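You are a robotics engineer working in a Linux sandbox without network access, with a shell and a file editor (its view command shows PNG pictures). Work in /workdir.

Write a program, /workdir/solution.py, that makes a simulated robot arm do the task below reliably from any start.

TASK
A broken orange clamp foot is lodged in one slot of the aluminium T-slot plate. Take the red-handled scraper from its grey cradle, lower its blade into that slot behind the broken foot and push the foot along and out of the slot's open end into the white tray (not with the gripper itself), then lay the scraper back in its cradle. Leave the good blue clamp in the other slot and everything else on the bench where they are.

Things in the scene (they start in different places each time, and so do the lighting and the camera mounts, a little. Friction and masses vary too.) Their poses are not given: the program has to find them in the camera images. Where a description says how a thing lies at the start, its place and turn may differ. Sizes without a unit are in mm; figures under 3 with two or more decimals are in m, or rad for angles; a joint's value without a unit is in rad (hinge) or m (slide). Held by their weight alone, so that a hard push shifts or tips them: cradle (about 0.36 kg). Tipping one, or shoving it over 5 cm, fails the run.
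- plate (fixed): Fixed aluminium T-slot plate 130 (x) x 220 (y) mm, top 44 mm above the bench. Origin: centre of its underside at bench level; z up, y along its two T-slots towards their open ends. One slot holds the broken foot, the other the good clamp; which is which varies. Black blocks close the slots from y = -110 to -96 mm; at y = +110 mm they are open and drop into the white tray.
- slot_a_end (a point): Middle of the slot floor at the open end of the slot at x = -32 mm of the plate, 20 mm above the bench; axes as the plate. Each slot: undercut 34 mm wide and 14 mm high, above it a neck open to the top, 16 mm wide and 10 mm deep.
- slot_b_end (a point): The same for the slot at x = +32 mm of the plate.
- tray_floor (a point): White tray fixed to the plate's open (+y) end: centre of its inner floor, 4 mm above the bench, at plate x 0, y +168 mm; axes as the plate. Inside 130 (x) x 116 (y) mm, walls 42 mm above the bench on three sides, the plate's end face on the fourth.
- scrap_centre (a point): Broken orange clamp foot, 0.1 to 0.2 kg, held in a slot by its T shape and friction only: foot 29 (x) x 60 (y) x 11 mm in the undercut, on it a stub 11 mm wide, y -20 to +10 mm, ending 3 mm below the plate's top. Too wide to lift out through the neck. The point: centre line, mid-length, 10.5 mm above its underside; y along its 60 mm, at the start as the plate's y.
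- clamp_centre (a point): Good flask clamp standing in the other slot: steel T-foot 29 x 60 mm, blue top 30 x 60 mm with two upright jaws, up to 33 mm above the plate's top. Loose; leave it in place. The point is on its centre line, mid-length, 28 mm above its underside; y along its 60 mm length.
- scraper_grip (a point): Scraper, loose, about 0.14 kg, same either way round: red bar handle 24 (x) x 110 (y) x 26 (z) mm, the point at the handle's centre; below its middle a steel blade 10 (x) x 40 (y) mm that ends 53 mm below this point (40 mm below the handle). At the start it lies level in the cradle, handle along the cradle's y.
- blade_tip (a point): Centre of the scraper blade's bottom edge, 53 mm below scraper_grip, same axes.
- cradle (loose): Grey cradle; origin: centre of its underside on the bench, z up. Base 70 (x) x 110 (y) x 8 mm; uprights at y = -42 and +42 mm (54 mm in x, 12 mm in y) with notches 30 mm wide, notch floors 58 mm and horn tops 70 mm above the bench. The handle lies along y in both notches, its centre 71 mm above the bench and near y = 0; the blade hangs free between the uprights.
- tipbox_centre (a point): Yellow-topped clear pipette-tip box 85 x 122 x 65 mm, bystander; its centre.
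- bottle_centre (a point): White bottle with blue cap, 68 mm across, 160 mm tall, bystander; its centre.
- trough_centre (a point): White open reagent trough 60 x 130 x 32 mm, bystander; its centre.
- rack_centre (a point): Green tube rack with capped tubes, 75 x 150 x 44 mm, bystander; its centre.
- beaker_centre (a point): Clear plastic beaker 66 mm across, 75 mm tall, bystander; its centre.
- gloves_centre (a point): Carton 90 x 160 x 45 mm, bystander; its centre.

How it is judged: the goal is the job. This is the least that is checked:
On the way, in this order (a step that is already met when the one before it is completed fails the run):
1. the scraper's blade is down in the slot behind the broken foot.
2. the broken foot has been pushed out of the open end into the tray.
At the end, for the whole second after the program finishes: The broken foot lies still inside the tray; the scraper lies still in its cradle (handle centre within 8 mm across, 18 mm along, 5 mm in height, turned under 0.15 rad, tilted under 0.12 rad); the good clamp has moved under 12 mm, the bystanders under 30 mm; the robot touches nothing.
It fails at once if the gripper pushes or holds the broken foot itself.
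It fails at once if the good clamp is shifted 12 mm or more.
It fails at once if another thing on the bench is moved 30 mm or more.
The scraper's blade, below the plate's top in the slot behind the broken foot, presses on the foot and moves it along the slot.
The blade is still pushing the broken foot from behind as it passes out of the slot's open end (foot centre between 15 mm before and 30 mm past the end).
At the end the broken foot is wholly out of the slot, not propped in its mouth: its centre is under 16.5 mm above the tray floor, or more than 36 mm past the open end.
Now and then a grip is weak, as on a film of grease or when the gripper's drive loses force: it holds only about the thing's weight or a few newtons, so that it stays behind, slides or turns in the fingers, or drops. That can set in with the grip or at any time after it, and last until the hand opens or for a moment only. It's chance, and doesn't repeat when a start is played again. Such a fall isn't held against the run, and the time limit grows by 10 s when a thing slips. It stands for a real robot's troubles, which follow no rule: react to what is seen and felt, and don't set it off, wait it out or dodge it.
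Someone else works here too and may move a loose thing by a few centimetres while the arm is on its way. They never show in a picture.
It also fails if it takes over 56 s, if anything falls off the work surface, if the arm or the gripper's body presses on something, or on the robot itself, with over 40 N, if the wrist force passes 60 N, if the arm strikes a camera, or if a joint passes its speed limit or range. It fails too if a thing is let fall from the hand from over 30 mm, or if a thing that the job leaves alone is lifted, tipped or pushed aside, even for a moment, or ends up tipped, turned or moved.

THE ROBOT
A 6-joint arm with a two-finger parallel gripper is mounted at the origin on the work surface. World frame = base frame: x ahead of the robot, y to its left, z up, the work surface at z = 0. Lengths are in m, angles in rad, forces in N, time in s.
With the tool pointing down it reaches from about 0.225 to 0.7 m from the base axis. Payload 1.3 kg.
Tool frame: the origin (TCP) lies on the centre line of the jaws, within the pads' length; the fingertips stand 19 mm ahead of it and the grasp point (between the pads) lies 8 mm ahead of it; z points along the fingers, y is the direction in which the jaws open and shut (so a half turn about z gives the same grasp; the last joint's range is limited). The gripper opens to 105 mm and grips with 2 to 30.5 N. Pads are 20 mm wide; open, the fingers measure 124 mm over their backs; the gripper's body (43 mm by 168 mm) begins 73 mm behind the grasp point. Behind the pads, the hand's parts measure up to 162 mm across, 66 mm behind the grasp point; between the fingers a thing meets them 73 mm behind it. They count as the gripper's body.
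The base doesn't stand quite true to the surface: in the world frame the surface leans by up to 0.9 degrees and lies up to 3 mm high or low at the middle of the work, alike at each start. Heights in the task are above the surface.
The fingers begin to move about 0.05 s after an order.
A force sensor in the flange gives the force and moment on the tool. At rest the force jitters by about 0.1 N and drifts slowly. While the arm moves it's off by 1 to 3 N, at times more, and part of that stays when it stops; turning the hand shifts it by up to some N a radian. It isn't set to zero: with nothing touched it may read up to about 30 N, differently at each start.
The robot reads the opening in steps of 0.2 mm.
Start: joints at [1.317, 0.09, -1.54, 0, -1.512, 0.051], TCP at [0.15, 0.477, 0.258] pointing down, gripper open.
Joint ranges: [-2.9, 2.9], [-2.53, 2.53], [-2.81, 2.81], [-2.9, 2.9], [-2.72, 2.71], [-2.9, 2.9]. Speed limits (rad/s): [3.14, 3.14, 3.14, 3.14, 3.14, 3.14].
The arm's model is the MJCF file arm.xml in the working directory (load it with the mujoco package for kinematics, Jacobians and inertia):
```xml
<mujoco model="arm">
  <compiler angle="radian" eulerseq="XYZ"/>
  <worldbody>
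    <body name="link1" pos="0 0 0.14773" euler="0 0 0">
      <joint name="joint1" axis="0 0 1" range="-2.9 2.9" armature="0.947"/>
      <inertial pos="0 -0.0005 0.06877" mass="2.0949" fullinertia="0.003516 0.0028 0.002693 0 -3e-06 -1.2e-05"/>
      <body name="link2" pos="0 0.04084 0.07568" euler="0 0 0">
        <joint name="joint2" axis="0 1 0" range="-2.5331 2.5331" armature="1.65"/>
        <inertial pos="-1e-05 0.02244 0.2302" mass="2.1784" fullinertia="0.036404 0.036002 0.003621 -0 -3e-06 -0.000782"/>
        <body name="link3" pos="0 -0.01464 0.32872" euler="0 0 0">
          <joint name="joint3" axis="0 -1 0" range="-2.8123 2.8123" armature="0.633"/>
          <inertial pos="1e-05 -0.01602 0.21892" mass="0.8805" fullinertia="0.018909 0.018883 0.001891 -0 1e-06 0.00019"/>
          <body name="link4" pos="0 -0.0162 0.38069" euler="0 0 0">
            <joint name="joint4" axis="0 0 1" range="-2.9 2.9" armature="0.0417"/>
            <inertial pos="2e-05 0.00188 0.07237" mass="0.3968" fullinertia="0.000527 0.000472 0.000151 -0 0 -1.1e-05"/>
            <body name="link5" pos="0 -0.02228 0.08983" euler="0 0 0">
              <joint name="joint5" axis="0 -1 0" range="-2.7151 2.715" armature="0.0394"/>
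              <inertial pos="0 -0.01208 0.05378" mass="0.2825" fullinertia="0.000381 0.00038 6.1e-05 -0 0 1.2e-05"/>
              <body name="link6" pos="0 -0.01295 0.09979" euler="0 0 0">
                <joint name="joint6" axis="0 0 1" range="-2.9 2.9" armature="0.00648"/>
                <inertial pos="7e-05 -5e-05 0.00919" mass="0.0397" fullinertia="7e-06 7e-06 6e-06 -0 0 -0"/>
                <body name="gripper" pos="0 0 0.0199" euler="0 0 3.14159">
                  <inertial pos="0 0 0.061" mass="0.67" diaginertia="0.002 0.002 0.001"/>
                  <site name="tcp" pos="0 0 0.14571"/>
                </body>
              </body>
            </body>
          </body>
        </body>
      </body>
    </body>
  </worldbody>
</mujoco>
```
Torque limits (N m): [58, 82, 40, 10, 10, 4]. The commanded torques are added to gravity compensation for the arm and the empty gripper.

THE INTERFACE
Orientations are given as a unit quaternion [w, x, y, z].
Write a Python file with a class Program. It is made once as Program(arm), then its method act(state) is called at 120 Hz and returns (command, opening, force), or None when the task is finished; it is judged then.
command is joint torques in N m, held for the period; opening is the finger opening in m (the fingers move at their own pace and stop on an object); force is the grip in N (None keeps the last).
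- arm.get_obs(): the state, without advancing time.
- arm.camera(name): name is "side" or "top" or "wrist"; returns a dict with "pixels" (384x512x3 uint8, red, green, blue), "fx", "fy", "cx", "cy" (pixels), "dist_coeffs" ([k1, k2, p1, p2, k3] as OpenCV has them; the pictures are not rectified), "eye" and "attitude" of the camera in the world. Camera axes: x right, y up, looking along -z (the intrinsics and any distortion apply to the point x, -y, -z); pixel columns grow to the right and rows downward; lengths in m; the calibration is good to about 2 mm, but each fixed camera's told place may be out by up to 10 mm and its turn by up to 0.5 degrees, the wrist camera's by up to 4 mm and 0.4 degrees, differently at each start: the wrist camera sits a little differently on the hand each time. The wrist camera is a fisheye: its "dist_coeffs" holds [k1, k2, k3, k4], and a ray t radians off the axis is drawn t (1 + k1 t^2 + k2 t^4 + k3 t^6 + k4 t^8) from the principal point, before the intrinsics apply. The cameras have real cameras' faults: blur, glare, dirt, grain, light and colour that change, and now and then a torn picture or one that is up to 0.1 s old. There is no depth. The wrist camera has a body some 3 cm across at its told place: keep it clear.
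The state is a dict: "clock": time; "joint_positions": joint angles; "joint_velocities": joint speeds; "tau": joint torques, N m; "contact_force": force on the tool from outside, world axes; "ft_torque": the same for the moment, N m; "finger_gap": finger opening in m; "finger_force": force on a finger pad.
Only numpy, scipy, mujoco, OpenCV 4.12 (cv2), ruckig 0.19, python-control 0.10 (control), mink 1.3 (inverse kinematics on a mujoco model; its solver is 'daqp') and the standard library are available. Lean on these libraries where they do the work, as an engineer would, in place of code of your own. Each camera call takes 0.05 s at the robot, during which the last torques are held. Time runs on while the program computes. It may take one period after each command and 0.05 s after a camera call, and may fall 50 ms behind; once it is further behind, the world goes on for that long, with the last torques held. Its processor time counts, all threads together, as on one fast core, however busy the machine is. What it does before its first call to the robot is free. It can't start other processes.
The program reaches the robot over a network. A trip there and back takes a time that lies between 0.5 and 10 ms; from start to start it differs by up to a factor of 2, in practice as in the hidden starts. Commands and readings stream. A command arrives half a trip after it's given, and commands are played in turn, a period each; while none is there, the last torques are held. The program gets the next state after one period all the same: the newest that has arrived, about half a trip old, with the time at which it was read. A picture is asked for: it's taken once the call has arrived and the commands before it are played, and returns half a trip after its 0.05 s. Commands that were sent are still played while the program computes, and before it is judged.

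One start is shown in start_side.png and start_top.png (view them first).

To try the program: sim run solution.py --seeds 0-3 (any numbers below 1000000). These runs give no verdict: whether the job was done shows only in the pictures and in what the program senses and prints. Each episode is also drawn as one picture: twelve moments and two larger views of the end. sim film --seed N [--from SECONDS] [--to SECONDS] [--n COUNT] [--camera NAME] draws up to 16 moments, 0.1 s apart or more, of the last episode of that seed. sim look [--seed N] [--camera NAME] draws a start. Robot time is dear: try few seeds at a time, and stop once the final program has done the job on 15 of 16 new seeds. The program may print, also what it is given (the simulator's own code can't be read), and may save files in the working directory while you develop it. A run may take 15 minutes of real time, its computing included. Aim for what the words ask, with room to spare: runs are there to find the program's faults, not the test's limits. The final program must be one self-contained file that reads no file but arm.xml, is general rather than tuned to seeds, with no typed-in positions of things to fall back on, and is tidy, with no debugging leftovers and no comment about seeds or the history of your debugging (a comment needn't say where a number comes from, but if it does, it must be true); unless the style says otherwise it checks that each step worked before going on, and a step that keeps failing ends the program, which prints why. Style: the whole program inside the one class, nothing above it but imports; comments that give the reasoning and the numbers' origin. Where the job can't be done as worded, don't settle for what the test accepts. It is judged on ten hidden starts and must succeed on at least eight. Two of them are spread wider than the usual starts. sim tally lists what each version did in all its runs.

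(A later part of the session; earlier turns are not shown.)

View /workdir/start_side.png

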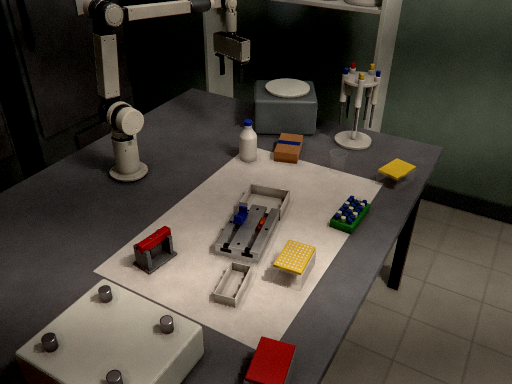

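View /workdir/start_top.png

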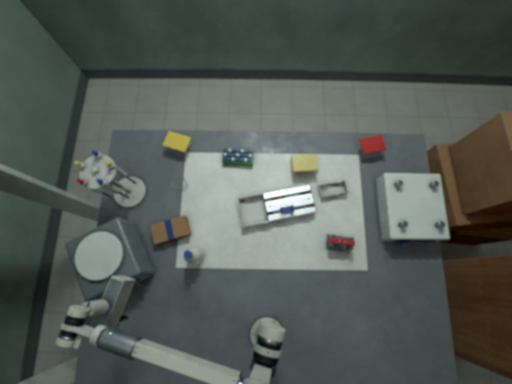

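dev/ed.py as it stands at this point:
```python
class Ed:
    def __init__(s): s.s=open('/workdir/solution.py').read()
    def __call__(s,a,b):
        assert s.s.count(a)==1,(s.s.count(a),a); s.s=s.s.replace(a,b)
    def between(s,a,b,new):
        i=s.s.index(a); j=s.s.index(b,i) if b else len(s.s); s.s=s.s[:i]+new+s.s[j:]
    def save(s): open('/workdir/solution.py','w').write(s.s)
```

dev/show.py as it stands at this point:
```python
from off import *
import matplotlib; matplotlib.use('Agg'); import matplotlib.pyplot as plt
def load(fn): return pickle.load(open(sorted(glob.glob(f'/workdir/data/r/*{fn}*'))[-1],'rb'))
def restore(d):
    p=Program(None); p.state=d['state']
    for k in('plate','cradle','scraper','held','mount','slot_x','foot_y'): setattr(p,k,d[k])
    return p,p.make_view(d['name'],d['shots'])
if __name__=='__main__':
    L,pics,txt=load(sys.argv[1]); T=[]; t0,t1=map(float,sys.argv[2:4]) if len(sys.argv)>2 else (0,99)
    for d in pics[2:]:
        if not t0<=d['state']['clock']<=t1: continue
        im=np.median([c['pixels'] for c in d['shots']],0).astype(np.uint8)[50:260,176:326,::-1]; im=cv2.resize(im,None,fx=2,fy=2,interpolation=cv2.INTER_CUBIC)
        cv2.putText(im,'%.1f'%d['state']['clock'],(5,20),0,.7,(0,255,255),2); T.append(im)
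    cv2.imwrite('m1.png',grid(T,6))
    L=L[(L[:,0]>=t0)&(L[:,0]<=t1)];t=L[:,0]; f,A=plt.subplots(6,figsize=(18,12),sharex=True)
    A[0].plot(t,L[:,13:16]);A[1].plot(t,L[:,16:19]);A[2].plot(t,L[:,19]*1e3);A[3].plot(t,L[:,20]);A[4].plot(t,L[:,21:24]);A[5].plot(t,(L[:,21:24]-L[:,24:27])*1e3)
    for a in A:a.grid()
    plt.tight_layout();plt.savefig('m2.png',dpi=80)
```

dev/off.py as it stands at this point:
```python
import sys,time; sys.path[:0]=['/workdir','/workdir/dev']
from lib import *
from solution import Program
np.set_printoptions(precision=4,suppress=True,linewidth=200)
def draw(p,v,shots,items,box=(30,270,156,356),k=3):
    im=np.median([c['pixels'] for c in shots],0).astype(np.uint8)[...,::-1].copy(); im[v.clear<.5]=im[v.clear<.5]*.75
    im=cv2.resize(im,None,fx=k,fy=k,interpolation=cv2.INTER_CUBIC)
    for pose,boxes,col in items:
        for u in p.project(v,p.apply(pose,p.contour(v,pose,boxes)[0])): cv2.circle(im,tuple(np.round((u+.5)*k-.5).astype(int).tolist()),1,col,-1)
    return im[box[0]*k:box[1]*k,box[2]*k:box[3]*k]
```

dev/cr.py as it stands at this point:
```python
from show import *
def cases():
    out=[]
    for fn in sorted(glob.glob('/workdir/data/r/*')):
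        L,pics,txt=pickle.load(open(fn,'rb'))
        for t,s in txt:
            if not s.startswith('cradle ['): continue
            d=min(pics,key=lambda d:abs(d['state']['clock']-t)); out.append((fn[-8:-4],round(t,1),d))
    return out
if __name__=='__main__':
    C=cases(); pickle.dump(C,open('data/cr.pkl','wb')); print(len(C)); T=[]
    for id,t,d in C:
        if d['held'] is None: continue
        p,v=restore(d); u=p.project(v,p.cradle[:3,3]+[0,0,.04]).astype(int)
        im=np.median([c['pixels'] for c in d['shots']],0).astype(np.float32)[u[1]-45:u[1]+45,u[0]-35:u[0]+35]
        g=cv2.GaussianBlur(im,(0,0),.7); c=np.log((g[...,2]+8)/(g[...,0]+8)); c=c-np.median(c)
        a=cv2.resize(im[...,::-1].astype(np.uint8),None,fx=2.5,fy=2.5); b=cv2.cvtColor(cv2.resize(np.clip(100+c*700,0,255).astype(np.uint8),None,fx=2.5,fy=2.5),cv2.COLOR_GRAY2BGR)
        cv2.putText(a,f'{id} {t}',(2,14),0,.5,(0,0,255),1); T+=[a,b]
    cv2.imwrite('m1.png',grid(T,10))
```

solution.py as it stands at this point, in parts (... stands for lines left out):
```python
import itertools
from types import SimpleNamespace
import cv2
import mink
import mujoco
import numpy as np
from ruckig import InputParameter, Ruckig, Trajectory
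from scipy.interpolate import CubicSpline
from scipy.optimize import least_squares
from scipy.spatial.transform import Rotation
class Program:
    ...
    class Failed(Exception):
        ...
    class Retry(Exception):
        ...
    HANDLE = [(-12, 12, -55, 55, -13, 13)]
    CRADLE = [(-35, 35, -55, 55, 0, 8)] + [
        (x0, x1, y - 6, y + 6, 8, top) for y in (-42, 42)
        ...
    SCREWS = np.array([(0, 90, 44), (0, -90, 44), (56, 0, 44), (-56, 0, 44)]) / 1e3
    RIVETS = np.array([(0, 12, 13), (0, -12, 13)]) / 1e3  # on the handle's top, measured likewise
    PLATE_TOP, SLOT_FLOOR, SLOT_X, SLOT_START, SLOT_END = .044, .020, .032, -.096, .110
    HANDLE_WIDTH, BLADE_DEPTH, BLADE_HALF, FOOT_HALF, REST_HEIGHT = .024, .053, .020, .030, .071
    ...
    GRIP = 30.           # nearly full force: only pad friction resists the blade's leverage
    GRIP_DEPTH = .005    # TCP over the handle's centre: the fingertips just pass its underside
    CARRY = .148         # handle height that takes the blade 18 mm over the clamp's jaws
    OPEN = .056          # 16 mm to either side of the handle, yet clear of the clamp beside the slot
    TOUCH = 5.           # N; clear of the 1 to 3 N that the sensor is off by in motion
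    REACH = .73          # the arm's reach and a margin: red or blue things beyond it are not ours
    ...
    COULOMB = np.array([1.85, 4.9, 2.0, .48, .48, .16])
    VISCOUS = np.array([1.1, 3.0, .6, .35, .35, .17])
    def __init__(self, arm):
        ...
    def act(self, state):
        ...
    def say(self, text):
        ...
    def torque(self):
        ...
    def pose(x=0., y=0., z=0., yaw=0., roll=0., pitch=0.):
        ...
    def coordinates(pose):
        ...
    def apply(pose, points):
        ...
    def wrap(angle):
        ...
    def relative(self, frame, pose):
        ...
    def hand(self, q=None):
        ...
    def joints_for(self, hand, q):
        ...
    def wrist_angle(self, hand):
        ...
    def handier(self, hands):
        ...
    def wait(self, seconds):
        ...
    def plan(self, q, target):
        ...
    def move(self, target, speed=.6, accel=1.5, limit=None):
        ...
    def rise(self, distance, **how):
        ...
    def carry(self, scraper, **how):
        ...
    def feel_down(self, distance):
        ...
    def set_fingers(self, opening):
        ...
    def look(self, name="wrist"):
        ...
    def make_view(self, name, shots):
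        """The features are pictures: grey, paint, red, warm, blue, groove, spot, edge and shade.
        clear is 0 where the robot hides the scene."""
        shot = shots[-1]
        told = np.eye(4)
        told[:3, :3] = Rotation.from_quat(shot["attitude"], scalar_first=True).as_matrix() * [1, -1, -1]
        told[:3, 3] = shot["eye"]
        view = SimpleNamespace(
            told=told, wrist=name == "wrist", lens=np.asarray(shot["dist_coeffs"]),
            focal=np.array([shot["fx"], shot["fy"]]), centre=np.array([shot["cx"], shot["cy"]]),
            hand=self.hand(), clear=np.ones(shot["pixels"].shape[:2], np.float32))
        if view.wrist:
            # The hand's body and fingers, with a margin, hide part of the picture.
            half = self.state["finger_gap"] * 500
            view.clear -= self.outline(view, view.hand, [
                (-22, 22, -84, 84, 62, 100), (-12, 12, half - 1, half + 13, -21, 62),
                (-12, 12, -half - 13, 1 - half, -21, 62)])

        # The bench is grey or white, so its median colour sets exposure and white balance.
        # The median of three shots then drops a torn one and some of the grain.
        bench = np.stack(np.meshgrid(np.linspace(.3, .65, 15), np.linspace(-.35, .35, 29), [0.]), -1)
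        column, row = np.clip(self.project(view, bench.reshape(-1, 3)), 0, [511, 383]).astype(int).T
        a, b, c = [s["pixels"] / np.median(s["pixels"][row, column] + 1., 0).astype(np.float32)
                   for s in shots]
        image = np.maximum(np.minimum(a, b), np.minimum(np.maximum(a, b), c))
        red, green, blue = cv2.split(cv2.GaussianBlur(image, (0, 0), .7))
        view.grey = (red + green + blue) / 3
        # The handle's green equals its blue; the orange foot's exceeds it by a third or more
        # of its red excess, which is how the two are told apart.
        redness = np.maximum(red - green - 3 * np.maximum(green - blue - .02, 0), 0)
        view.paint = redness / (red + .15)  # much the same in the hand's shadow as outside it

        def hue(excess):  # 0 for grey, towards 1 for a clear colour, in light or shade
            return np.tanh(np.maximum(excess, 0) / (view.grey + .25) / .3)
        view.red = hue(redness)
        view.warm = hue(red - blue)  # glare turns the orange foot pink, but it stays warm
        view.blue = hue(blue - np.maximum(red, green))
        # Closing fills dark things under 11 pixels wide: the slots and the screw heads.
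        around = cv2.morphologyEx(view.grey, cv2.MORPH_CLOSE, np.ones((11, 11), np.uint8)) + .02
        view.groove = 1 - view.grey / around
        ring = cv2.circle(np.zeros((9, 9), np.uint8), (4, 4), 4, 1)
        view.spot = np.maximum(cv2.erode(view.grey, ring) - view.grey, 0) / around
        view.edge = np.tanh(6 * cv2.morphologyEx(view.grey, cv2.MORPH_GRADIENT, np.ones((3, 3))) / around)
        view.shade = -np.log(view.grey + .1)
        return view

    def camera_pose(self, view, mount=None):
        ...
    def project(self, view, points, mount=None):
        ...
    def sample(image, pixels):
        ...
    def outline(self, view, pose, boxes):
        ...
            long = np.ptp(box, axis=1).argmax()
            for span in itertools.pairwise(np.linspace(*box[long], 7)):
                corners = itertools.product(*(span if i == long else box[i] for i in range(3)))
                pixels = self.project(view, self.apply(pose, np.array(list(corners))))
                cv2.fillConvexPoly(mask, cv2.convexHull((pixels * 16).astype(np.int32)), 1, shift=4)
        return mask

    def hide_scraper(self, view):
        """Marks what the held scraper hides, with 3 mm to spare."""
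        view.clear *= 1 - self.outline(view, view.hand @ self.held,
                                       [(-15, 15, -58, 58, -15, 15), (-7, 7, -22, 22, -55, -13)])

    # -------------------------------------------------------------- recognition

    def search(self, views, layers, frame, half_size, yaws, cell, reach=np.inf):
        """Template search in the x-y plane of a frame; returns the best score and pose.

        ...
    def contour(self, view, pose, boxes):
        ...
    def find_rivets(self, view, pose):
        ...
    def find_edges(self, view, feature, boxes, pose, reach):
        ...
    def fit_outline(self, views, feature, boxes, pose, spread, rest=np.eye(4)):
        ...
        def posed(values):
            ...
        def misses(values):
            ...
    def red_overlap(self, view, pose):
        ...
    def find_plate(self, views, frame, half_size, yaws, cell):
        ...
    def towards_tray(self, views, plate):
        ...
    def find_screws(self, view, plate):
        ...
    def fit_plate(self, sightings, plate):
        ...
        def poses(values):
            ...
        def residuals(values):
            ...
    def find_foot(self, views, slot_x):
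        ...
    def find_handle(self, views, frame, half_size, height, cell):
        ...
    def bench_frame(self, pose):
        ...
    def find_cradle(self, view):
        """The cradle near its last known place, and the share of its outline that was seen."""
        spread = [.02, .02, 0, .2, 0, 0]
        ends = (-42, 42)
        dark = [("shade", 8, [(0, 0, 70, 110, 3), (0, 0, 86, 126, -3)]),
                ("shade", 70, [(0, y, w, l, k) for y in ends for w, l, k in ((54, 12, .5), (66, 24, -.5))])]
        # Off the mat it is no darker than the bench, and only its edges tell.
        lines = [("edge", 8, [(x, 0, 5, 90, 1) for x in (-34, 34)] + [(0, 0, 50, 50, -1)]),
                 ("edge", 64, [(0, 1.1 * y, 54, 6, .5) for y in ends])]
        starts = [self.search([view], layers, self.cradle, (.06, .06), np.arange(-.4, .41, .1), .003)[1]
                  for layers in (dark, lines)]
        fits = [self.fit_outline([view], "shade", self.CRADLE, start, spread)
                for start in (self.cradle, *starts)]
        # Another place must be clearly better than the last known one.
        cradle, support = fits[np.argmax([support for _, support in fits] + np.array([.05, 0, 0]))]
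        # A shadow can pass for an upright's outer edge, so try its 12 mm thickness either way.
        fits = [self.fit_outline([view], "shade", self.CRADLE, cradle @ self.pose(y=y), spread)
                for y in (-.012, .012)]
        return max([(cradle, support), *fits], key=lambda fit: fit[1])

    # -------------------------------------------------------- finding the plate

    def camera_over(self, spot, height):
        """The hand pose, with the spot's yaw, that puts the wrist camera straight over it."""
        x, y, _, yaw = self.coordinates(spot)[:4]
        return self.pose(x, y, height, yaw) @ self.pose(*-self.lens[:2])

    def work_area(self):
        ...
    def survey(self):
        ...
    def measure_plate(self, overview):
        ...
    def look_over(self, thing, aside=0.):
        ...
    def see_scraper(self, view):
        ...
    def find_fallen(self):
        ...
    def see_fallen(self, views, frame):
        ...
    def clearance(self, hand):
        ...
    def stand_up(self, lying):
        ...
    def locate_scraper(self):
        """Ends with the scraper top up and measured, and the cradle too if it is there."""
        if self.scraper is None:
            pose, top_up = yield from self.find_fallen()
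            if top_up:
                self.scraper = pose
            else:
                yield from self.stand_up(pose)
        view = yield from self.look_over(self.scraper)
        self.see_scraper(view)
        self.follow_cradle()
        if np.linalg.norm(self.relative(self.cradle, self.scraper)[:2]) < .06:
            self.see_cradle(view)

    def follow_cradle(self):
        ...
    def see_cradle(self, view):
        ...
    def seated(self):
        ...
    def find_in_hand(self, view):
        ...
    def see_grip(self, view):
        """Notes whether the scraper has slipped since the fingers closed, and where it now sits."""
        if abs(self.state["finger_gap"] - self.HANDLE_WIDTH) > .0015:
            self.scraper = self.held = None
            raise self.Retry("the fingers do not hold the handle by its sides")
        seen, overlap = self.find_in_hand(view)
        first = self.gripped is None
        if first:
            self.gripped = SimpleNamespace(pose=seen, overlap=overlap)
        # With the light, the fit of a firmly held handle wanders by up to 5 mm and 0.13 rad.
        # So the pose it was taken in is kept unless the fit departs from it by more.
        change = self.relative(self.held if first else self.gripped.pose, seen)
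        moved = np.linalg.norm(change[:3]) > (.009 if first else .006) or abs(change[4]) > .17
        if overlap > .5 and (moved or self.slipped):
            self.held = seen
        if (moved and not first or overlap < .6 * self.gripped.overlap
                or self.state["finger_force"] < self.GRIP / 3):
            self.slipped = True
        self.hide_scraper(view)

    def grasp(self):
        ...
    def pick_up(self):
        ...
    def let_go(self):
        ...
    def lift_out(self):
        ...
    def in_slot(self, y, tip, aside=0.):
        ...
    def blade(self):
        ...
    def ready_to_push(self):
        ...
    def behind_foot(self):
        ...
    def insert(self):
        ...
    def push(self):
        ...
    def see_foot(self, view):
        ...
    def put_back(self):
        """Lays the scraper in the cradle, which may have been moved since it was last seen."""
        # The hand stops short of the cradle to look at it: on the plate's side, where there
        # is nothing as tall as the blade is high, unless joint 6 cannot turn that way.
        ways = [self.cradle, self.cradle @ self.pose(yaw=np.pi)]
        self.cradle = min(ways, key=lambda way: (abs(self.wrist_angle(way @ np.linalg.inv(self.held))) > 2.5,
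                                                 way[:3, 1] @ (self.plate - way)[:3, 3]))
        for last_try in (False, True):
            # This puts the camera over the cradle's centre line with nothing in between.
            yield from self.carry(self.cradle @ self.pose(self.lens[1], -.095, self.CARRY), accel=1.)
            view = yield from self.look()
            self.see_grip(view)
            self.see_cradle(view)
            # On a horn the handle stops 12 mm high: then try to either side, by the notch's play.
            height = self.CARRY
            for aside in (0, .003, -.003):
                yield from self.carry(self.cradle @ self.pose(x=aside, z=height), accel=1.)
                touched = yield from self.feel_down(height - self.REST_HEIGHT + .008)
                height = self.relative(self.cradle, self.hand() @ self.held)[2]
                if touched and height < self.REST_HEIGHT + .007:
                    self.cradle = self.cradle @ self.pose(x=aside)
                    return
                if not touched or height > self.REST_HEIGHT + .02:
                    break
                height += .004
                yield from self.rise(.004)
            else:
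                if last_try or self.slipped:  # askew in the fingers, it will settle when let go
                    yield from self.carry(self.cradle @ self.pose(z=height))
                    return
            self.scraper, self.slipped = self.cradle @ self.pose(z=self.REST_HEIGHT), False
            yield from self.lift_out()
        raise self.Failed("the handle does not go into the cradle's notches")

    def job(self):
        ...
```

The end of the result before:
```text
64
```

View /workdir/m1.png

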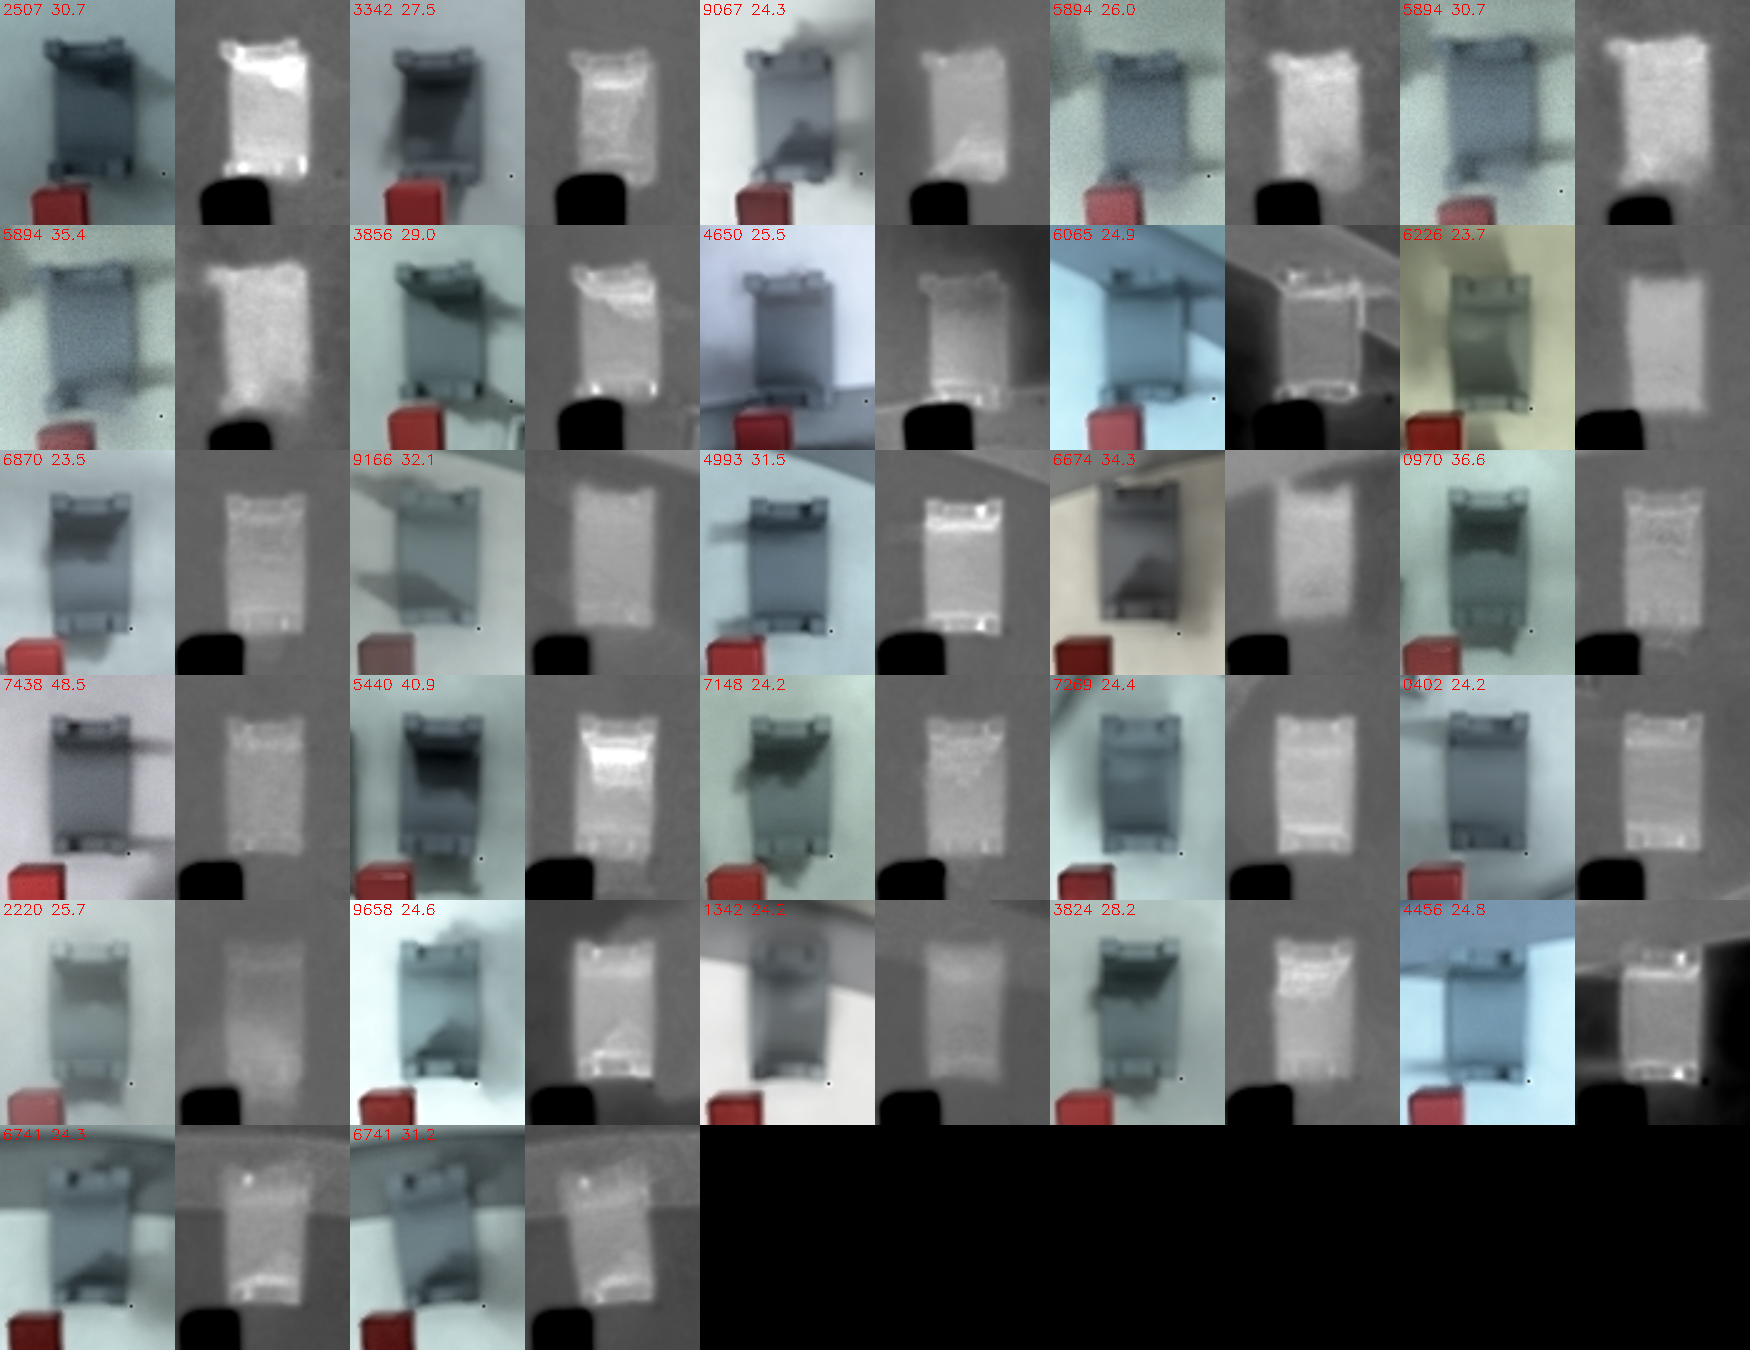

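```bash
cd /workdir; cp solution.py dev/v15.py; cat > /tmp/e1.py <<'E'
import sys; sys.path.insert(0,'/workdir/dev')
from ed import Ed
R=Ed()
R("grey, paint, red, warm, blue, groove, spot, edge and shade.\n        clear is 0","grey, paint, red, warm, blue, cool, groove, spot, edge\n        and shade. clear is 0")
R("""        # Closing fills dark things""","""        # The cradle's grey holds a tenth more blue than the bench's, in light and in shadow.
        view.cool = np.clip(3 * np.log((blue + .05) / (red + .05)), -.6, .8)
        # Closing fills dark things""")
s=open('/workdir/solution.py').read()
R.save()
s=open('/workdir/solution.py').read()
a=s.index("        spread = [.02, .02, 0, .2, 0, 0]\n"); b=s.index("    # -------------------------------------------------------- finding the plate")
s=s[:a]+'''        base = [("cool", 8, [(0, 0, 70, 120, 3), (0, 0, 90, 140, -3)])]
        guess = self.search([view], base, self.cradle, (.06, .06), np.arange(-.4, .41, .1), .003)[1]
        fits = [self.fit_outline([view], "cool", self.CRADLE, start, [.02, .02, 0, .2, 0, 0])
                for start in (self.cradle, guess)]
        # Another place must be clearly better than the last known one.
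        return fits[int(fits[1][1] > fits[0][1] + .05)]

'''+s[b:]
open('/workdir/solution.py','w').write(s)
E
python /tmp/e1.py; cat > dev/t14.py <<'E'
from show import *
C=pickle.load(open('data/cr.pkl','rb'));T=[];rng=np.random.default_rng(0);ref={}
for id,t,d in C:
    p,v=restore(d)
    if d['held'] is None and p.scraper is not None:
        try: p.see_scraper(v)
        except Exception: continue
        if p.cradle is None: p.cradle=p.bench_frame(p.scraper)
    if p.held is not None: p.hide_scraper(v)
    c0=p.cradle; t0=time.process_time(); c,sup=p.find_cradle(v); dt=time.process_time()-t0; err=[]
    ref.setdefault(id,c)
    for k in range(5):
        p.cradle=c0@p.pose(*rng.uniform(-.04,.04,2),0,rng.uniform(-.3,.3)); e=p.relative(c,p.find_cradle(v)[0]); err.append(np.abs(e[[0,1,3]]))
    print(id,t,'H' if p.held is not None else ' ','vs prior',(p.relative(c0,c)[[0,1,3]]*1e3).round(1),'vs first',(p.relative(ref[id],c)[[0,1,3]]*1e3).round(1),round(sup,2),'pert',(np.max(err,0)*1e3).round(1),round(dt,3))
    u=p.project(v,c[:3,3]+[0,0,.04]).astype(int); im=draw(p,v,d['shots'],[(c,p.CRADLE,(0,255,255))],(u[1]-38,u[1]+38,u[0]-27,u[0]+27),3); cv2.putText(im,id,(2,14),0,.5,(0,0,255),1); T.append(im)
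cv2.imwrite('m1.png',grid(T,11))
E
python dev/t14.py
```

View /workdir/m1.png

```text
2507 30.7 H vs prior [0.8 3.2 4.2] vs first [-0.  0.  0.] 0.73 pert [0. 0. 1.] 0.072
3342 27.5 H vs prior [-0.7 -4.1 -5.1] vs first [-0.  0. -0.] 0.69 pert [0.1 0.1 2.8] 0.082
9067 24.3 H vs prior [ 0.9 -3.7 13.2] vs first [0. 0. 0.] 0.7 pert [0.2 0.5 5.6] 0.055
5894 26.0 H vs prior [ 1.4 -6.4 19. ] vs first [-0.  0. -0.] 0.65 pert [0.1 0.1 3.1] 0.056
5894 30.7 H vs prior [-1.3  1.4 12.1] vs first [ -0.2   0.6 -17.1] 0.72 pert [0.  0.1 2.2] 0.058
5894 35.4 H vs prior [-1.3 -0.2 21.2] vs first [ -0.    0.5 -35.2] 0.73 pert [ 0.4  3.1 34.2] 0.059
7523 18.4   vs prior [ 1.1  4.4 -1.4] vs first [-0. -0. -0.] 0.89 pert [0.  0.1 1.1] 0.046
3856 29.0 H vs prior [ 0.8  3.6 29.2] vs first [0. 0. 0.] 0.63 pert [ 1.3  0.2 33. ] 0.056
3856 35.2   vs prior [ -1.7   0.3 -17.8] vs first [ -1.1   0.1 -15.7] 0.76 pert [ 56.5  17.7 283.1] 0.049
2174 17.8   vs prior [-1.8 -7.9 -7.4] vs first [0. 0. 0.] 0.92 pert [0.  0.1 0.8] 0.048
2174 29.4   vs prior [ 0.6 -0.4 -0.5] vs first [ 0.7 -0.3  3.5] 0.96 pert [0.  0.1 0.7] 0.048
6831 27.9   vs prior [ 0.  -3.5  9. ] vs first [-0. -0. -0.] 0.93 pert [ 0.4  0.1 10.2] 0.046
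6831 39.5   vs prior [-0.2 -0.3  0.5] vs first [ 0.  -0.7 -0.1] 0.95 pert [0.  0.  0.8] 0.046
6831 50.9   vs prior [-0.2  0.  -4.7] vs first [-0.  -0.6  0.1] 0.94 pert [0.1 0.1 0.4] 0.05
4650 25.5 H vs prior [-0.3 -3.   3.3] vs first [0. 0. 0.] 0.73 pert [0.1 0.1 1. ] 0.049
4650 30.5   vs prior [-0.2  1.4  6.2] vs first [-0.6  1.1  5.5] 0.67 pert [53.1  8.5 45.5] 0.053
6065 24.9 H vs prior [0.9 1.5 2.1] vs first [ 0.  0. -0.] 0.48 pert [0.1 0.2 1.8] 0.067
6065 31.9   vs prior [-0.5  1.   5.4] vs first [-2.3  0.   1.6] 0.6 pert [57.6 21.5 58.7] 0.066
6226 23.7 H vs prior [ 0.3 -6.4 20.1] vs first [-0.  0.  0.] 0.82 pert [0.1 0.1 1.9] 0.06
6226 28.7   vs prior [ 1.  -3.6 -2.3] vs first [  0.8  -3.2 -17. ] 0.61 pert [ 58.9  31.9 141.1] 0.057
6870 23.5 H vs prior [ 0.6 -1.6  5.1] vs first [-0. -0.  0.] 0.89 pert [0.  0.  0.8] 0.044
6870 28.6   vs prior [0.4 0.7 2.8] vs first [0.2 0.6 2.9] 0.79 pert [53.6 30.6 21. ] 0.051
9166 32.1 H vs prior [-0.7  3.4  9.1] vs first [-0. -0.  0.] 0.91 pert [0.1 0.4 2. ] 0.049
9166 37.1   vs prior [ 0.3 -1.6 -1.2] vs first [ 0.3 -0.1 -6.6] 0.78 pert [56.4 35.9 26.7] 0.05
4993 31.5 H vs prior [-1.8 -5.  -0.7] vs first [-0.  0. -0.] 0.86 pert [0.  0.1 0.4] 0.052
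4993 36.6   vs prior [-1.   0.2 -2.8] vs first [-0.3 -0.  -2.8] 0.73 pert [59.1 38.8 54.1] 0.05
6674 34.3 H vs prior [ 0.4  3.8 16.1] vs first [-0.  0.  0.] 0.69 pert [0.  0.1 0.6] 0.054
6674 39.4   vs prior [ 0.2 -3.9 10.2] vs first [-0.2 -0.6 -1.3] 0.66 pert [ 55.7  29.1 515.1] 0.051
0970 36.6 H vs prior [0.  2.4 0.8] vs first [ 0. -0.  0.] 0.89 pert [0.3 0.5 6.5] 0.048
0970 41.7   vs prior [-0.   1.2 -8.4] vs first [ -0.3 -10.1  -9.2] 0.63 pert [55.1 29.2 41.9] 0.053
7438 17.9   vs prior [1.5 7.9 2. ] vs first [-0.  0. -0.] 0.94 pert [0.3 0.5 6.4] 0.045
7438 48.5 H vs prior [-0.1 -0.3  5.9] vs first [-0.7  0.1  1.7] 0.88 pert [0.  0.  1.1] 0.048
7438 53.5   vs prior [-0.2 -0.2  0.5] vs first [-0.6 -0.2 -2.6] 0.73 pert [ 0.3 16.2  7.5] 0.058
5440 7.6   vs prior [-0.1  4.7 -1. ] vs first [-0. -0. -0.] 0.78 pert [ 54.2  22.9 106.5] 0.051
5440 40.9 H vs prior [  0.2   0.9 -45.8] vs first [ -0.2  -3.3 -47.1] 0.73 pert [ 0.2 11.  14. ] 0.056
5440 46.0   vs prior [ -0.1   1.2 -18.5] vs first [  0.1  -4.3 -42.7] 0.76 pert [55.5 31.  57.3] 0.054
7148 7.0   vs prior [0.8 1.9 1.2] vs first [-0. -0.  0.] 0.77 pert [54.8 25.5 21.2] 0.053
7148 24.2 H vs prior [-0.   1.   2.6] vs first [-0.5  0.   4.6] 0.83 pert [0.  0.1 0.5] 0.05
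7148 29.2   vs prior [0.5 0.7 1.4] vs first [-0.1  0.3  6.8] 0.72 pert [55.8 31.6 15.2] 0.054
7269 7.6   vs prior [-0.4 -5.1 -2.5] vs first [0. 0. 0.] 0.78 pert [57.3 31.1 25.4] 0.053
7269 24.4 H vs prior [-0.1  1.9  7. ] vs first [0.3 0.  7.6] 0.88 pert [0.  0.1 1. ] 0.046
7269 29.4   vs prior [ -0.    0.5 -11.2] vs first [ 0.2  0.4 -9.2] 0.77 pert [57.8 22.1 17.5] 0.053
0402 6.9   vs prior [-0.8  6.3 -6.9] vs first [-0.  0. -0.] 0.7 pert [ 64.9  38.1 229.6] 0.053
0402 24.2 H vs prior [-0.4  2.9  7.9] vs first [ 0.1 -0.  11.1] 0.84 pert [ 0.4  1.4 10.7] 0.047
0402 29.3   vs prior [-0.   1.2 -1.8] vs first [ 0.1 -0.   0.2] 0.78 pert [ 55.1  41.2 177.2] 0.05
2220 8.5   vs prior [ 0.7 -1.1  9. ] vs first [0. 0. 0.] 0.75 pert [ 55.8  37.8 141.1] 0.049
2220 25.7 H vs prior [-0.4 -1.7 -2.2] vs first [ 0.1  2.5 -8.1] 0.66 pert [ 0.4 46.8  9.7] 0.055
2220 30.9   vs prior [0.1 6.5 3.1] vs first [-0.   0.4 -6.1] 0.75 pert [ 52.3  30.7 328.4] 0.05
9658 7.3   vs prior [-0.3 -1.5  4.6] vs first [0. 0. 0.] 0.68 pert [57.4 29.  22.7] 0.049
9658 24.6 H vs prior [-0.5  1.5  8.1] vs first [ 0.7 -0.9  7.6] 0.87 pert [0.1 0.1 1. ] 0.049
9658 29.7   vs prior [-0.6  0.3 -1.5] vs first [ 0.9 -0.5  2.9] 0.77 pert [56.1 21.4 19.9] 0.051
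1342 7.2   vs prior [ 0.3 -1.4  9.6] vs first [-0.  0. -0.] 0.7 pert [ 58.3  37.  222.8] 0.054
1342 24.2 H vs prior [ 0.2  1.2 -3.5] vs first [-0.3 -0.5 -5.8] 0.78 pert [0.2 0.1 3.4] 0.054
1342 29.3   vs prior [-0.1  0.6 -3.9] vs first [ 0.5 -0.2  0.1] 0.67 pert [56.1 38.6 32.3] 0.053
3824 11.1   vs prior [-0.4  4.2 -3.7] vs first [-0.  0. -0.] 0.76 pert [65.5 16.1 53.8] 0.054
3824 28.2 H vs prior [-0.5  1.6 -3.7] vs first [ 0.1 -0.2  3.4] 0.73 pert [0.1 0.1 1.9] 0.05
3824 33.3   vs prior [ 0.2  0.3 -3.8] vs first [ 0.3 -0.7  1.1] 0.71 pert [54.  36.1 23.1] 0.05
4456 7.7   vs prior [-0.5 -5.7  5.7] vs first [-0. -0. -0.] 0.66 pert [60.1  8.9 14.9] 0.054
4456 24.8 H vs prior [ -2.5  -1.6 -16.3] vs first [ -2.3   1.  -16.6] 0.69 pert [0.  0.1 1.8] 0.049
4456 29.9   vs prior [ 0.  -1.7 14.2] vs first [-1.5  0.5  2.9] 0.73 pert [54.3 34.4 31. ] 0.056
6741 7.4   vs prior [-0.2 -2.1 -3.3] vs first [-0.  0. -0.] 0.58 pert [ 48.1  42.4 120.8] 0.051
6741 24.3 H vs prior [  0.9   1.  -32.4] vs first [ -0.3  -0.1 -14.9] 0.69 pert [0.  0.1 1.6] 0.054
6741 31.2 H vs prior [-4.2  1.2 99.5] vs first [-0.2 -0.8 -9.5] 0.64 pert [ 6.1  0.7 61.6] 0.057
6741 38.0   vs prior [-4.   1.1 98.3] vs first [-0.1 -0.9 -0.4] 0.56 pert [52.5 35.7 67.8] 0.057
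```

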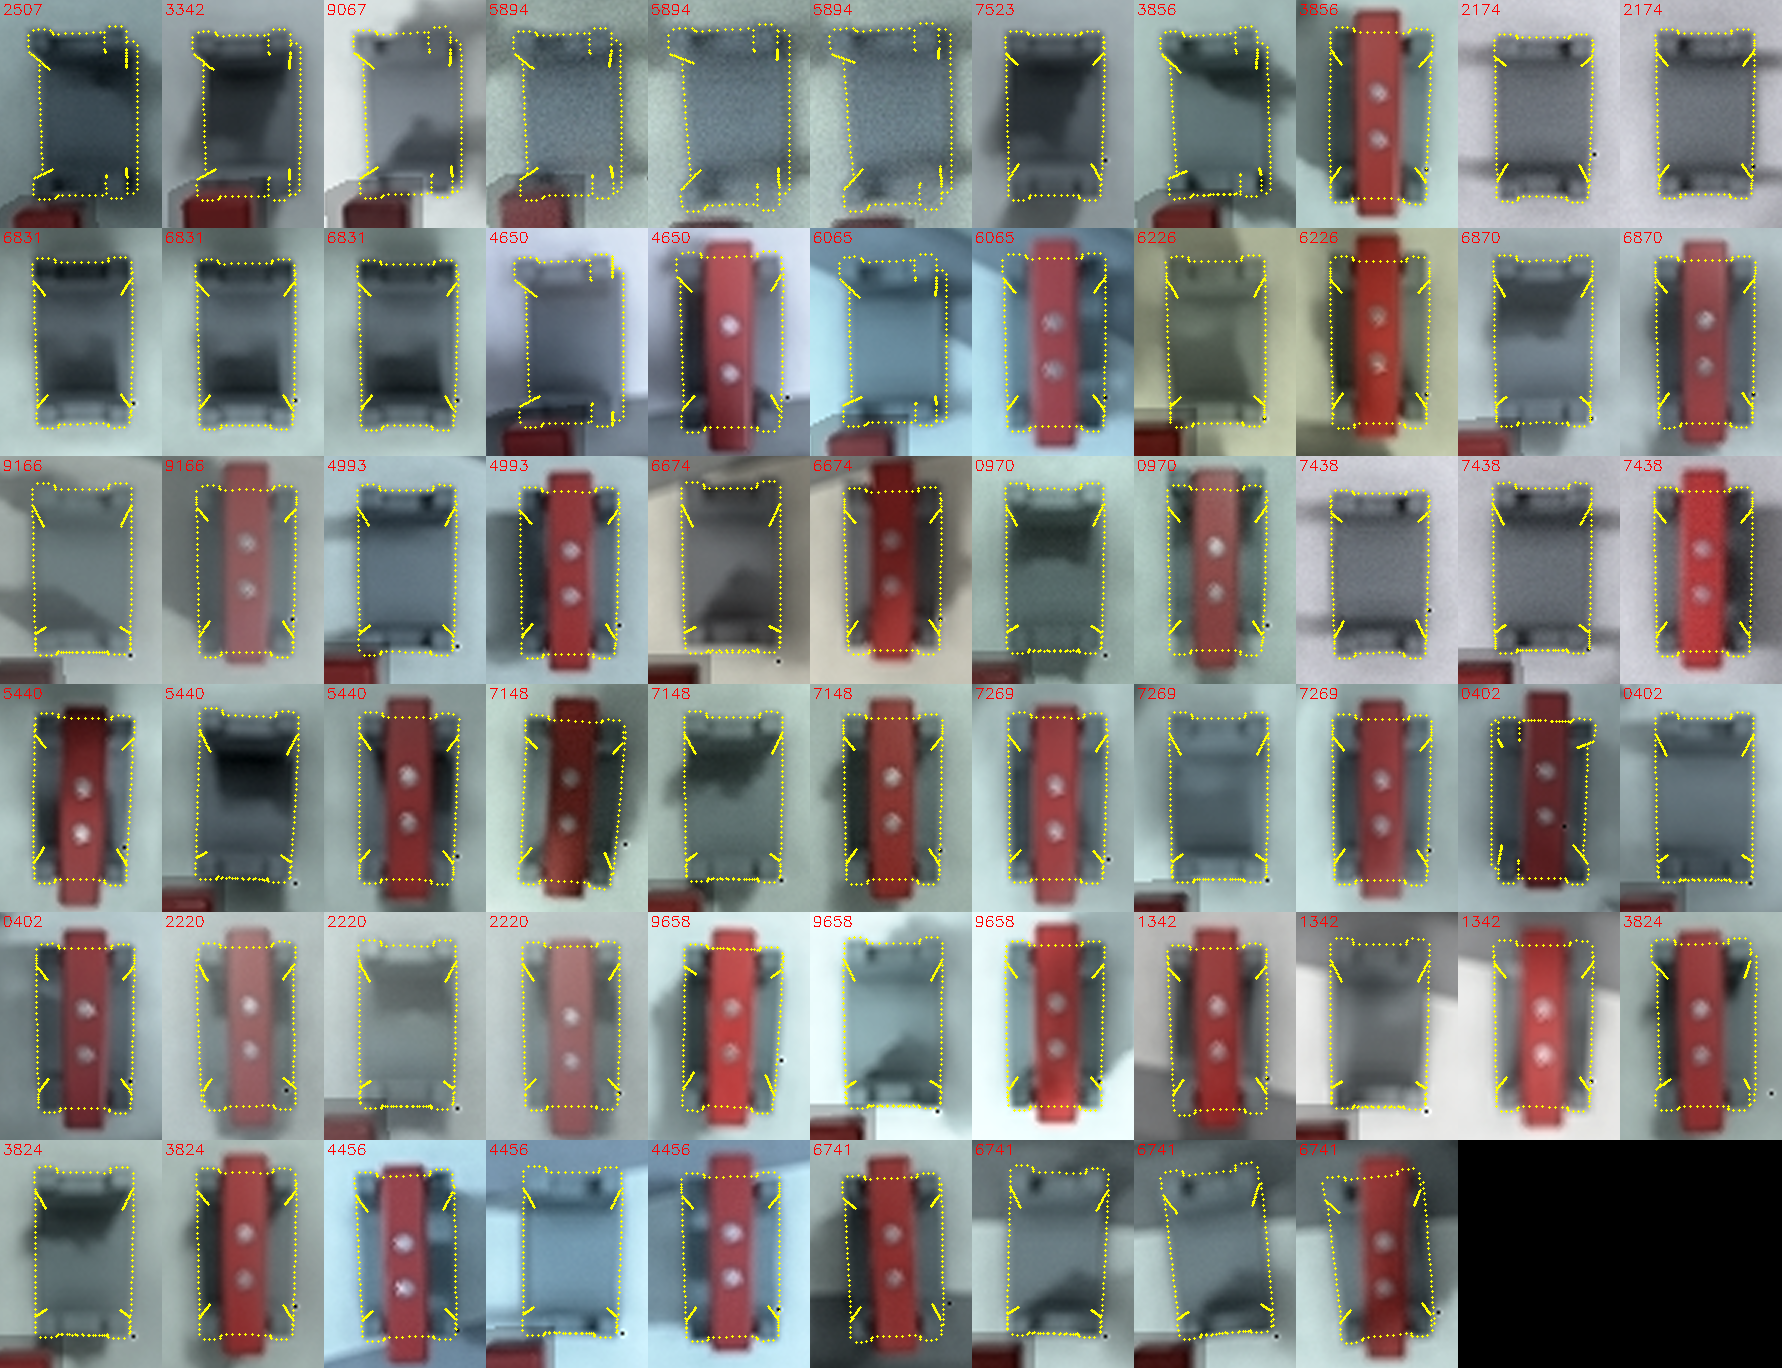

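```bash
cd /workdir; cat > /tmp/e2.py <<'E'
import sys; sys.path.insert(0,'/workdir/dev')
from ed import Ed
R=Ed()
R('''    def hide_scraper(self, view):
        """Marks what the held scraper hides, with 3 mm to spare."""
        view.clear *= 1 - self.outline(view, view.hand @ self.held,
                                       [(-15, 15, -58, 58, -15, 15), (-7, 7, -22, 22, -55, -13)])
''','''    def hide_scraper(self, view, pose):
        """Marks what the scraper hides, with 2 to 3 mm to spare."""
        view.clear *= 1 - self.outline(view, pose, [(-15, 15, -58, 58, -15, 15), (-7, 7, -22, 22, -55, -13)])
''')
R("        self.hide_scraper(view)\n","        self.hide_scraper(view, view.hand @ self.held)\n")
R("""< .06:
            self.see_cradle(view)""","""< .06:
            self.hide_scraper(view, self.scraper)
            self.see_cradle(view)""")
R.save()
E
python /tmp/e2.py
python - <<'E'
s=open('/workdir/dev/t14.py').read()
s=s.replace("    if p.held is not None: p.hide_scraper(v)\n","""    ex=''
    if p.held is not None: p.hide_scraper(v,v.hand@p.held)
    elif p.scraper is not None:
        f=p.fit_outline([v],'paint',p.HANDLE,p.scraper,[.005,.005,.01,.05,.15,0])[0]; ex=(p.relative(p.cradle,f)[[2,4]]*1e3).round(1)
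        p.hide_scraper(v,p.scraper)
""").replace("round(dt,3))","ex)")
open('/workdir/dev/t14.py','w').write(s)
E
python dev/t14.py
```

```text
2507 30.7 H vs prior [0.8 3.2 4.2] vs first [-0.  0.  0.] 0.73 pert [0. 0. 1.] 
3342 27.5 H vs prior [-0.7 -4.1 -5.1] vs first [-0.  0. -0.] 0.69 pert [0.1 0.1 2.8] 
9067 24.3 H vs prior [ 0.9 -3.7 13.2] vs first [0. 0. 0.] 0.7 pert [0.2 0.5 5.6] 
5894 26.0 H vs prior [ 1.4 -6.4 19. ] vs first [-0.  0. -0.] 0.65 pert [0.1 0.1 3.1] 
5894 30.7 H vs prior [-1.3  1.4 12.1] vs first [ -0.2   0.6 -17.1] 0.72 pert [0.  0.1 2.2] 
5894 35.4 H vs prior [-1.3 -0.2 21.2] vs first [ -0.    0.5 -35.2] 0.73 pert [ 0.4  3.1 34.2] 
7523 18.4   vs prior [ 1.1  4.4 -1.4] vs first [-0. -0. -0.] 0.89 pert [0.  0.1 1.1] 
3856 29.0 H vs prior [ 0.8  3.6 29.2] vs first [0. 0. 0.] 0.63 pert [ 1.3  0.2 33. ] 
3856 35.2   vs prior [ -1.8   0.3 -18.8] vs first [ -1.1   0.1 -16.7] 0.73 pert [ 42.1  16.9 255. ] [ 56.5 -31.4]
2174 17.8   vs prior [-1.8 -7.9 -7.4] vs first [0. 0. 0.] 0.92 pert [0.  0.1 0.8] 
2174 29.4   vs prior [ 0.6 -0.4 -0.5] vs first [ 0.7 -0.3  3.5] 0.96 pert [0.  0.1 0.7] 
6831 27.9   vs prior [ 0.  -3.5  9. ] vs first [-0. -0. -0.] 0.93 pert [ 0.4  0.1 10.2] 
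6831 39.5   vs prior [-0.2 -0.3  0.5] vs first [ 0.  -0.7 -0.1] 0.95 pert [0.  0.  0.8] 
6831 50.9   vs prior [-0.2  0.  -4.7] vs first [-0.  -0.6  0.1] 0.94 pert [0.1 0.1 0.4] 
4650 25.5 H vs prior [-0.3 -3.   3.3] vs first [0. 0. 0.] 0.73 pert [0.1 0.1 1. ] 
4650 30.5   vs prior [-0.1  1.3  6.9] vs first [-0.5  1.   6.1] 0.63 pert [  1.8  21.6 149.2] [57.6 26. ]
6065 24.9 H vs prior [0.9 1.5 2.1] vs first [ 0.  0. -0.] 0.48 pert [0.1 0.2 1.8] 
6065 31.9   vs prior [-0.5  0.9  6. ] vs first [-2.4 -0.1  2.2] 0.55 pert [ 20.1  36.8 519.7] [58.5 83.4]
6226 23.7 H vs prior [ 0.3 -6.4 20.1] vs first [-0.  0.  0.] 0.82 pert [0.1 0.1 1.9] 
6226 28.7   vs prior [ 1.2 -3.9 -0.6] vs first [  0.9  -3.4 -15.2] 0.61 pert [ 51.6  32.1 293.8] [ 62.7 -21.4]
6870 23.5 H vs prior [ 0.6 -1.6  5.1] vs first [-0. -0.  0.] 0.89 pert [0.  0.  0.8] 
6870 28.6   vs prior [0.4 0.7 3.3] vs first [0.2 0.6 3.4] 0.75 pert [ 25.5  32.1 341.4] [ 60.  -22.6]
9166 32.1 H vs prior [-0.7  3.4  9.1] vs first [-0. -0.  0.] 0.91 pert [0.1 0.4 2. ] 
9166 37.1   vs prior [ 0.3 -1.6 -0.6] vs first [ 0.3 -0.1 -5.9] 0.74 pert [ 41.9  37.6 223.9] [ 60.5 -16.6]
4993 31.5 H vs prior [-1.8 -5.  -0.7] vs first [-0.  0. -0.] 0.86 pert [0.  0.1 0.4] 
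4993 36.6   vs prior [-1.1  0.3 -3.2] vs first [-0.3  0.  -3.1] 0.69 pert [ 35.9  44.8 243.5] [53.5 -6.9]
6674 34.3 H vs prior [ 0.4  3.8 16.1] vs first [-0.  0.  0.] 0.69 pert [0.  0.1 0.6] 
6674 39.4   vs prior [ 0.2 -3.6  9.9] vs first [-0.2 -0.3 -1.7] 0.66 pert [ 42.   29.5 101.6] [62.3 10.5]
0970 36.6 H vs prior [0.  2.4 0.8] vs first [ 0. -0.  0.] 0.89 pert [0.3 0.5 6.5] 
0970 41.7   vs prior [ 0.2 10.8 -5.9] vs first [-0.2 -0.4 -6.6] 0.71 pert [42.  32.5 51. ] [ 68.8 143. ]
7438 17.9   vs prior [1.5 7.9 2. ] vs first [-0.  0. -0.] 0.94 pert [0.3 0.5 6.4] 
7438 48.5 H vs prior [-0.1 -0.3  5.9] vs first [-0.7  0.1  1.7] 0.88 pert [0.  0.  1.1] 
7438 53.5   vs prior [-0.2 -0.1  3. ] vs first [-0.7 -0.1 -0.1] 0.71 pert [0.  0.3 1.2] [53.3  6.8]
5440 7.6   vs prior [-0.   4.7  0.1] vs first [0. 0. 0.] 0.73 pert [0.  0.1 0.8] [  67.6 -143.3]
5440 40.9 H vs prior [  0.2   0.9 -45.8] vs first [ -0.2  -3.4 -48.3] 0.73 pert [ 0.2 11.  14. ] 
5440 46.0   vs prior [ -0.1   1.2 -18.4] vs first [  0.1  -4.3 -43.8] 0.74 pert [ 29.7  28.6 127.2] [60.9 23. ]
7148 7.0   vs prior [0.8 1.9 1.9] vs first [-0. -0.  0.] 0.72 pert [0.  0.1 0.5] [60.5 14. ]
7148 24.2 H vs prior [-0.   1.   2.6] vs first [-0.5  0.   3.8] 0.83 pert [0.  0.1 0.5] 
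7148 29.2   vs prior [0.5 0.4 1.4] vs first [-0.  -0.   6.1] 0.7 pert [ 38.    9.4 247.4] [ 59.1 -17.7]
7269 7.6   vs prior [-0.3 -5.1 -2.4] vs first [0. 0. 0.] 0.72 pert [ 32.6  29.6 215.3] [60.3 26.9]
7269 24.4 H vs prior [-0.1  1.9  7. ] vs first [0.3 0.1 7.5] 0.88 pert [0.  0.1 1. ] 
7269 29.4   vs prior [-0.1  0.7 -9.2] vs first [ 0.3  0.2 -7.2] 0.74 pert [ 32.3  24.2 155.2] [ 62.8 -51.8]
0402 6.9   vs prior [-0.5  6.4  0.7] vs first [ 0. -0. -0.] 0.58 pert [ 19.5  41.4 519.8] [ 56.5 -16.3]
0402 24.2 H vs prior [-0.4  2.9  7.9] vs first [-0.2 -0.2  3.5] 0.84 pert [ 0.4  1.4 10.7] 
0402 29.3   vs prior [-0.   1.2 -2.5] vs first [-0.1 -0.2 -8.2] 0.72 pert [ 74.8 111.5  58.4] [58.5 -5.8]
2220 8.5   vs prior [ 0.7 -1.   8. ] vs first [ 0.  0. -0.] 0.74 pert [ 37.6  42.5 256.4] [63.8 20.4]
2220 25.7 H vs prior [-0.4 -1.7 -2.2] vs first [ 0.1  2.4 -7.2] 0.66 pert [ 0.4 46.8  9.7] 
2220 30.9   vs prior [0.2 6.5 3.6] vs first [-0.1  0.2 -4.6] 0.73 pert [ 33.6  27.7 216. ] [61.6 15.3]
9658 7.3   vs prior [-0.3 -1.5  4.5] vs first [ 0.  0. -0.] 0.64 pert [ 33.6  26.1 245. ] [55.2 16.7]
9658 24.6 H vs prior [-0.5  1.5  8.1] vs first [ 0.7 -0.8  7.7] 0.87 pert [0.1 0.1 1. ] 
9658 29.7   vs prior [-0.6  0.3 -1.7] vs first [ 0.9 -0.5  2.8] 0.72 pert [ 34.3  36.  482. ] [ 60.6 -14.4]
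1342 7.2   vs prior [ 0.4 -1.6  8.4] vs first [ 0. -0. -0.] 0.67 pert [ 34.5  38.  361.2] [  61.1 -102. ]
1342 24.2 H vs prior [ 0.2  1.2 -3.5] vs first [-0.4 -0.4 -4.5] 0.78 pert [0.2 0.1 3.4] 
1342 29.3   vs prior [-0.1  0.7 -3.2] vs first [ 0.4 -0.2  2. ] 0.68 pert [ 12.9  42.4 336. ] [57.6 64. ]
3824 11.1   vs prior [-0.3  4.2 -3.9] vs first [ 0. -0. -0.] 0.72 pert [ 27.5  15.1 261.6] [ 58.3 -15.5]
3824 28.2 H vs prior [-0.5  1.6 -3.7] vs first [-0.  -0.3  3.6] 0.73 pert [0.1 0.1 1.9] 
3824 33.3   vs prior [ 0.4  0.1 -1.8] vs first [ 0.4 -0.8  3.2] 0.66 pert [0.  0.1 1.2] [62.3 71.9]
4456 7.7   vs prior [-0.5 -5.8  8.4] vs first [0. 0. 0.] 0.59 pert [45.1  9.4 71.9] [57.6 61.1]
4456 24.8 H vs prior [ -2.5  -1.6 -16.3] vs first [ -2.3   1.1 -19.3] 0.69 pert [0.  0.1 1.8] 
4456 29.9   vs prior [ 0.1 -1.7 14.9] vs first [-1.4  0.6  1. ] 0.67 pert [44.9 34.3 31.4] [56.6 76.6]
6741 7.4   vs prior [-0.2 -2.1 -3. ] vs first [0. 0. 0.] 0.55 pert [ 32.7  39.6 250.9] [ 59.1 -83.8]
6741 24.3 H vs prior [  0.9   1.  -32.4] vs first [ -0.3  -0.1 -15.2] 0.69 pert [0.  0.1 1.6] 
6741 31.2 H vs prior [-4.2  1.2 99.5] vs first [-0.2 -0.8 -9.8] 0.64 pert [ 6.1  0.7 61.6] 
6741 38.0   vs prior [-4.   1.1 99.2] vs first [-0.1 -0.9  0.2] 0.52 pert [ 34.6  34.1 156.1] [ 76.1 269.1]
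```

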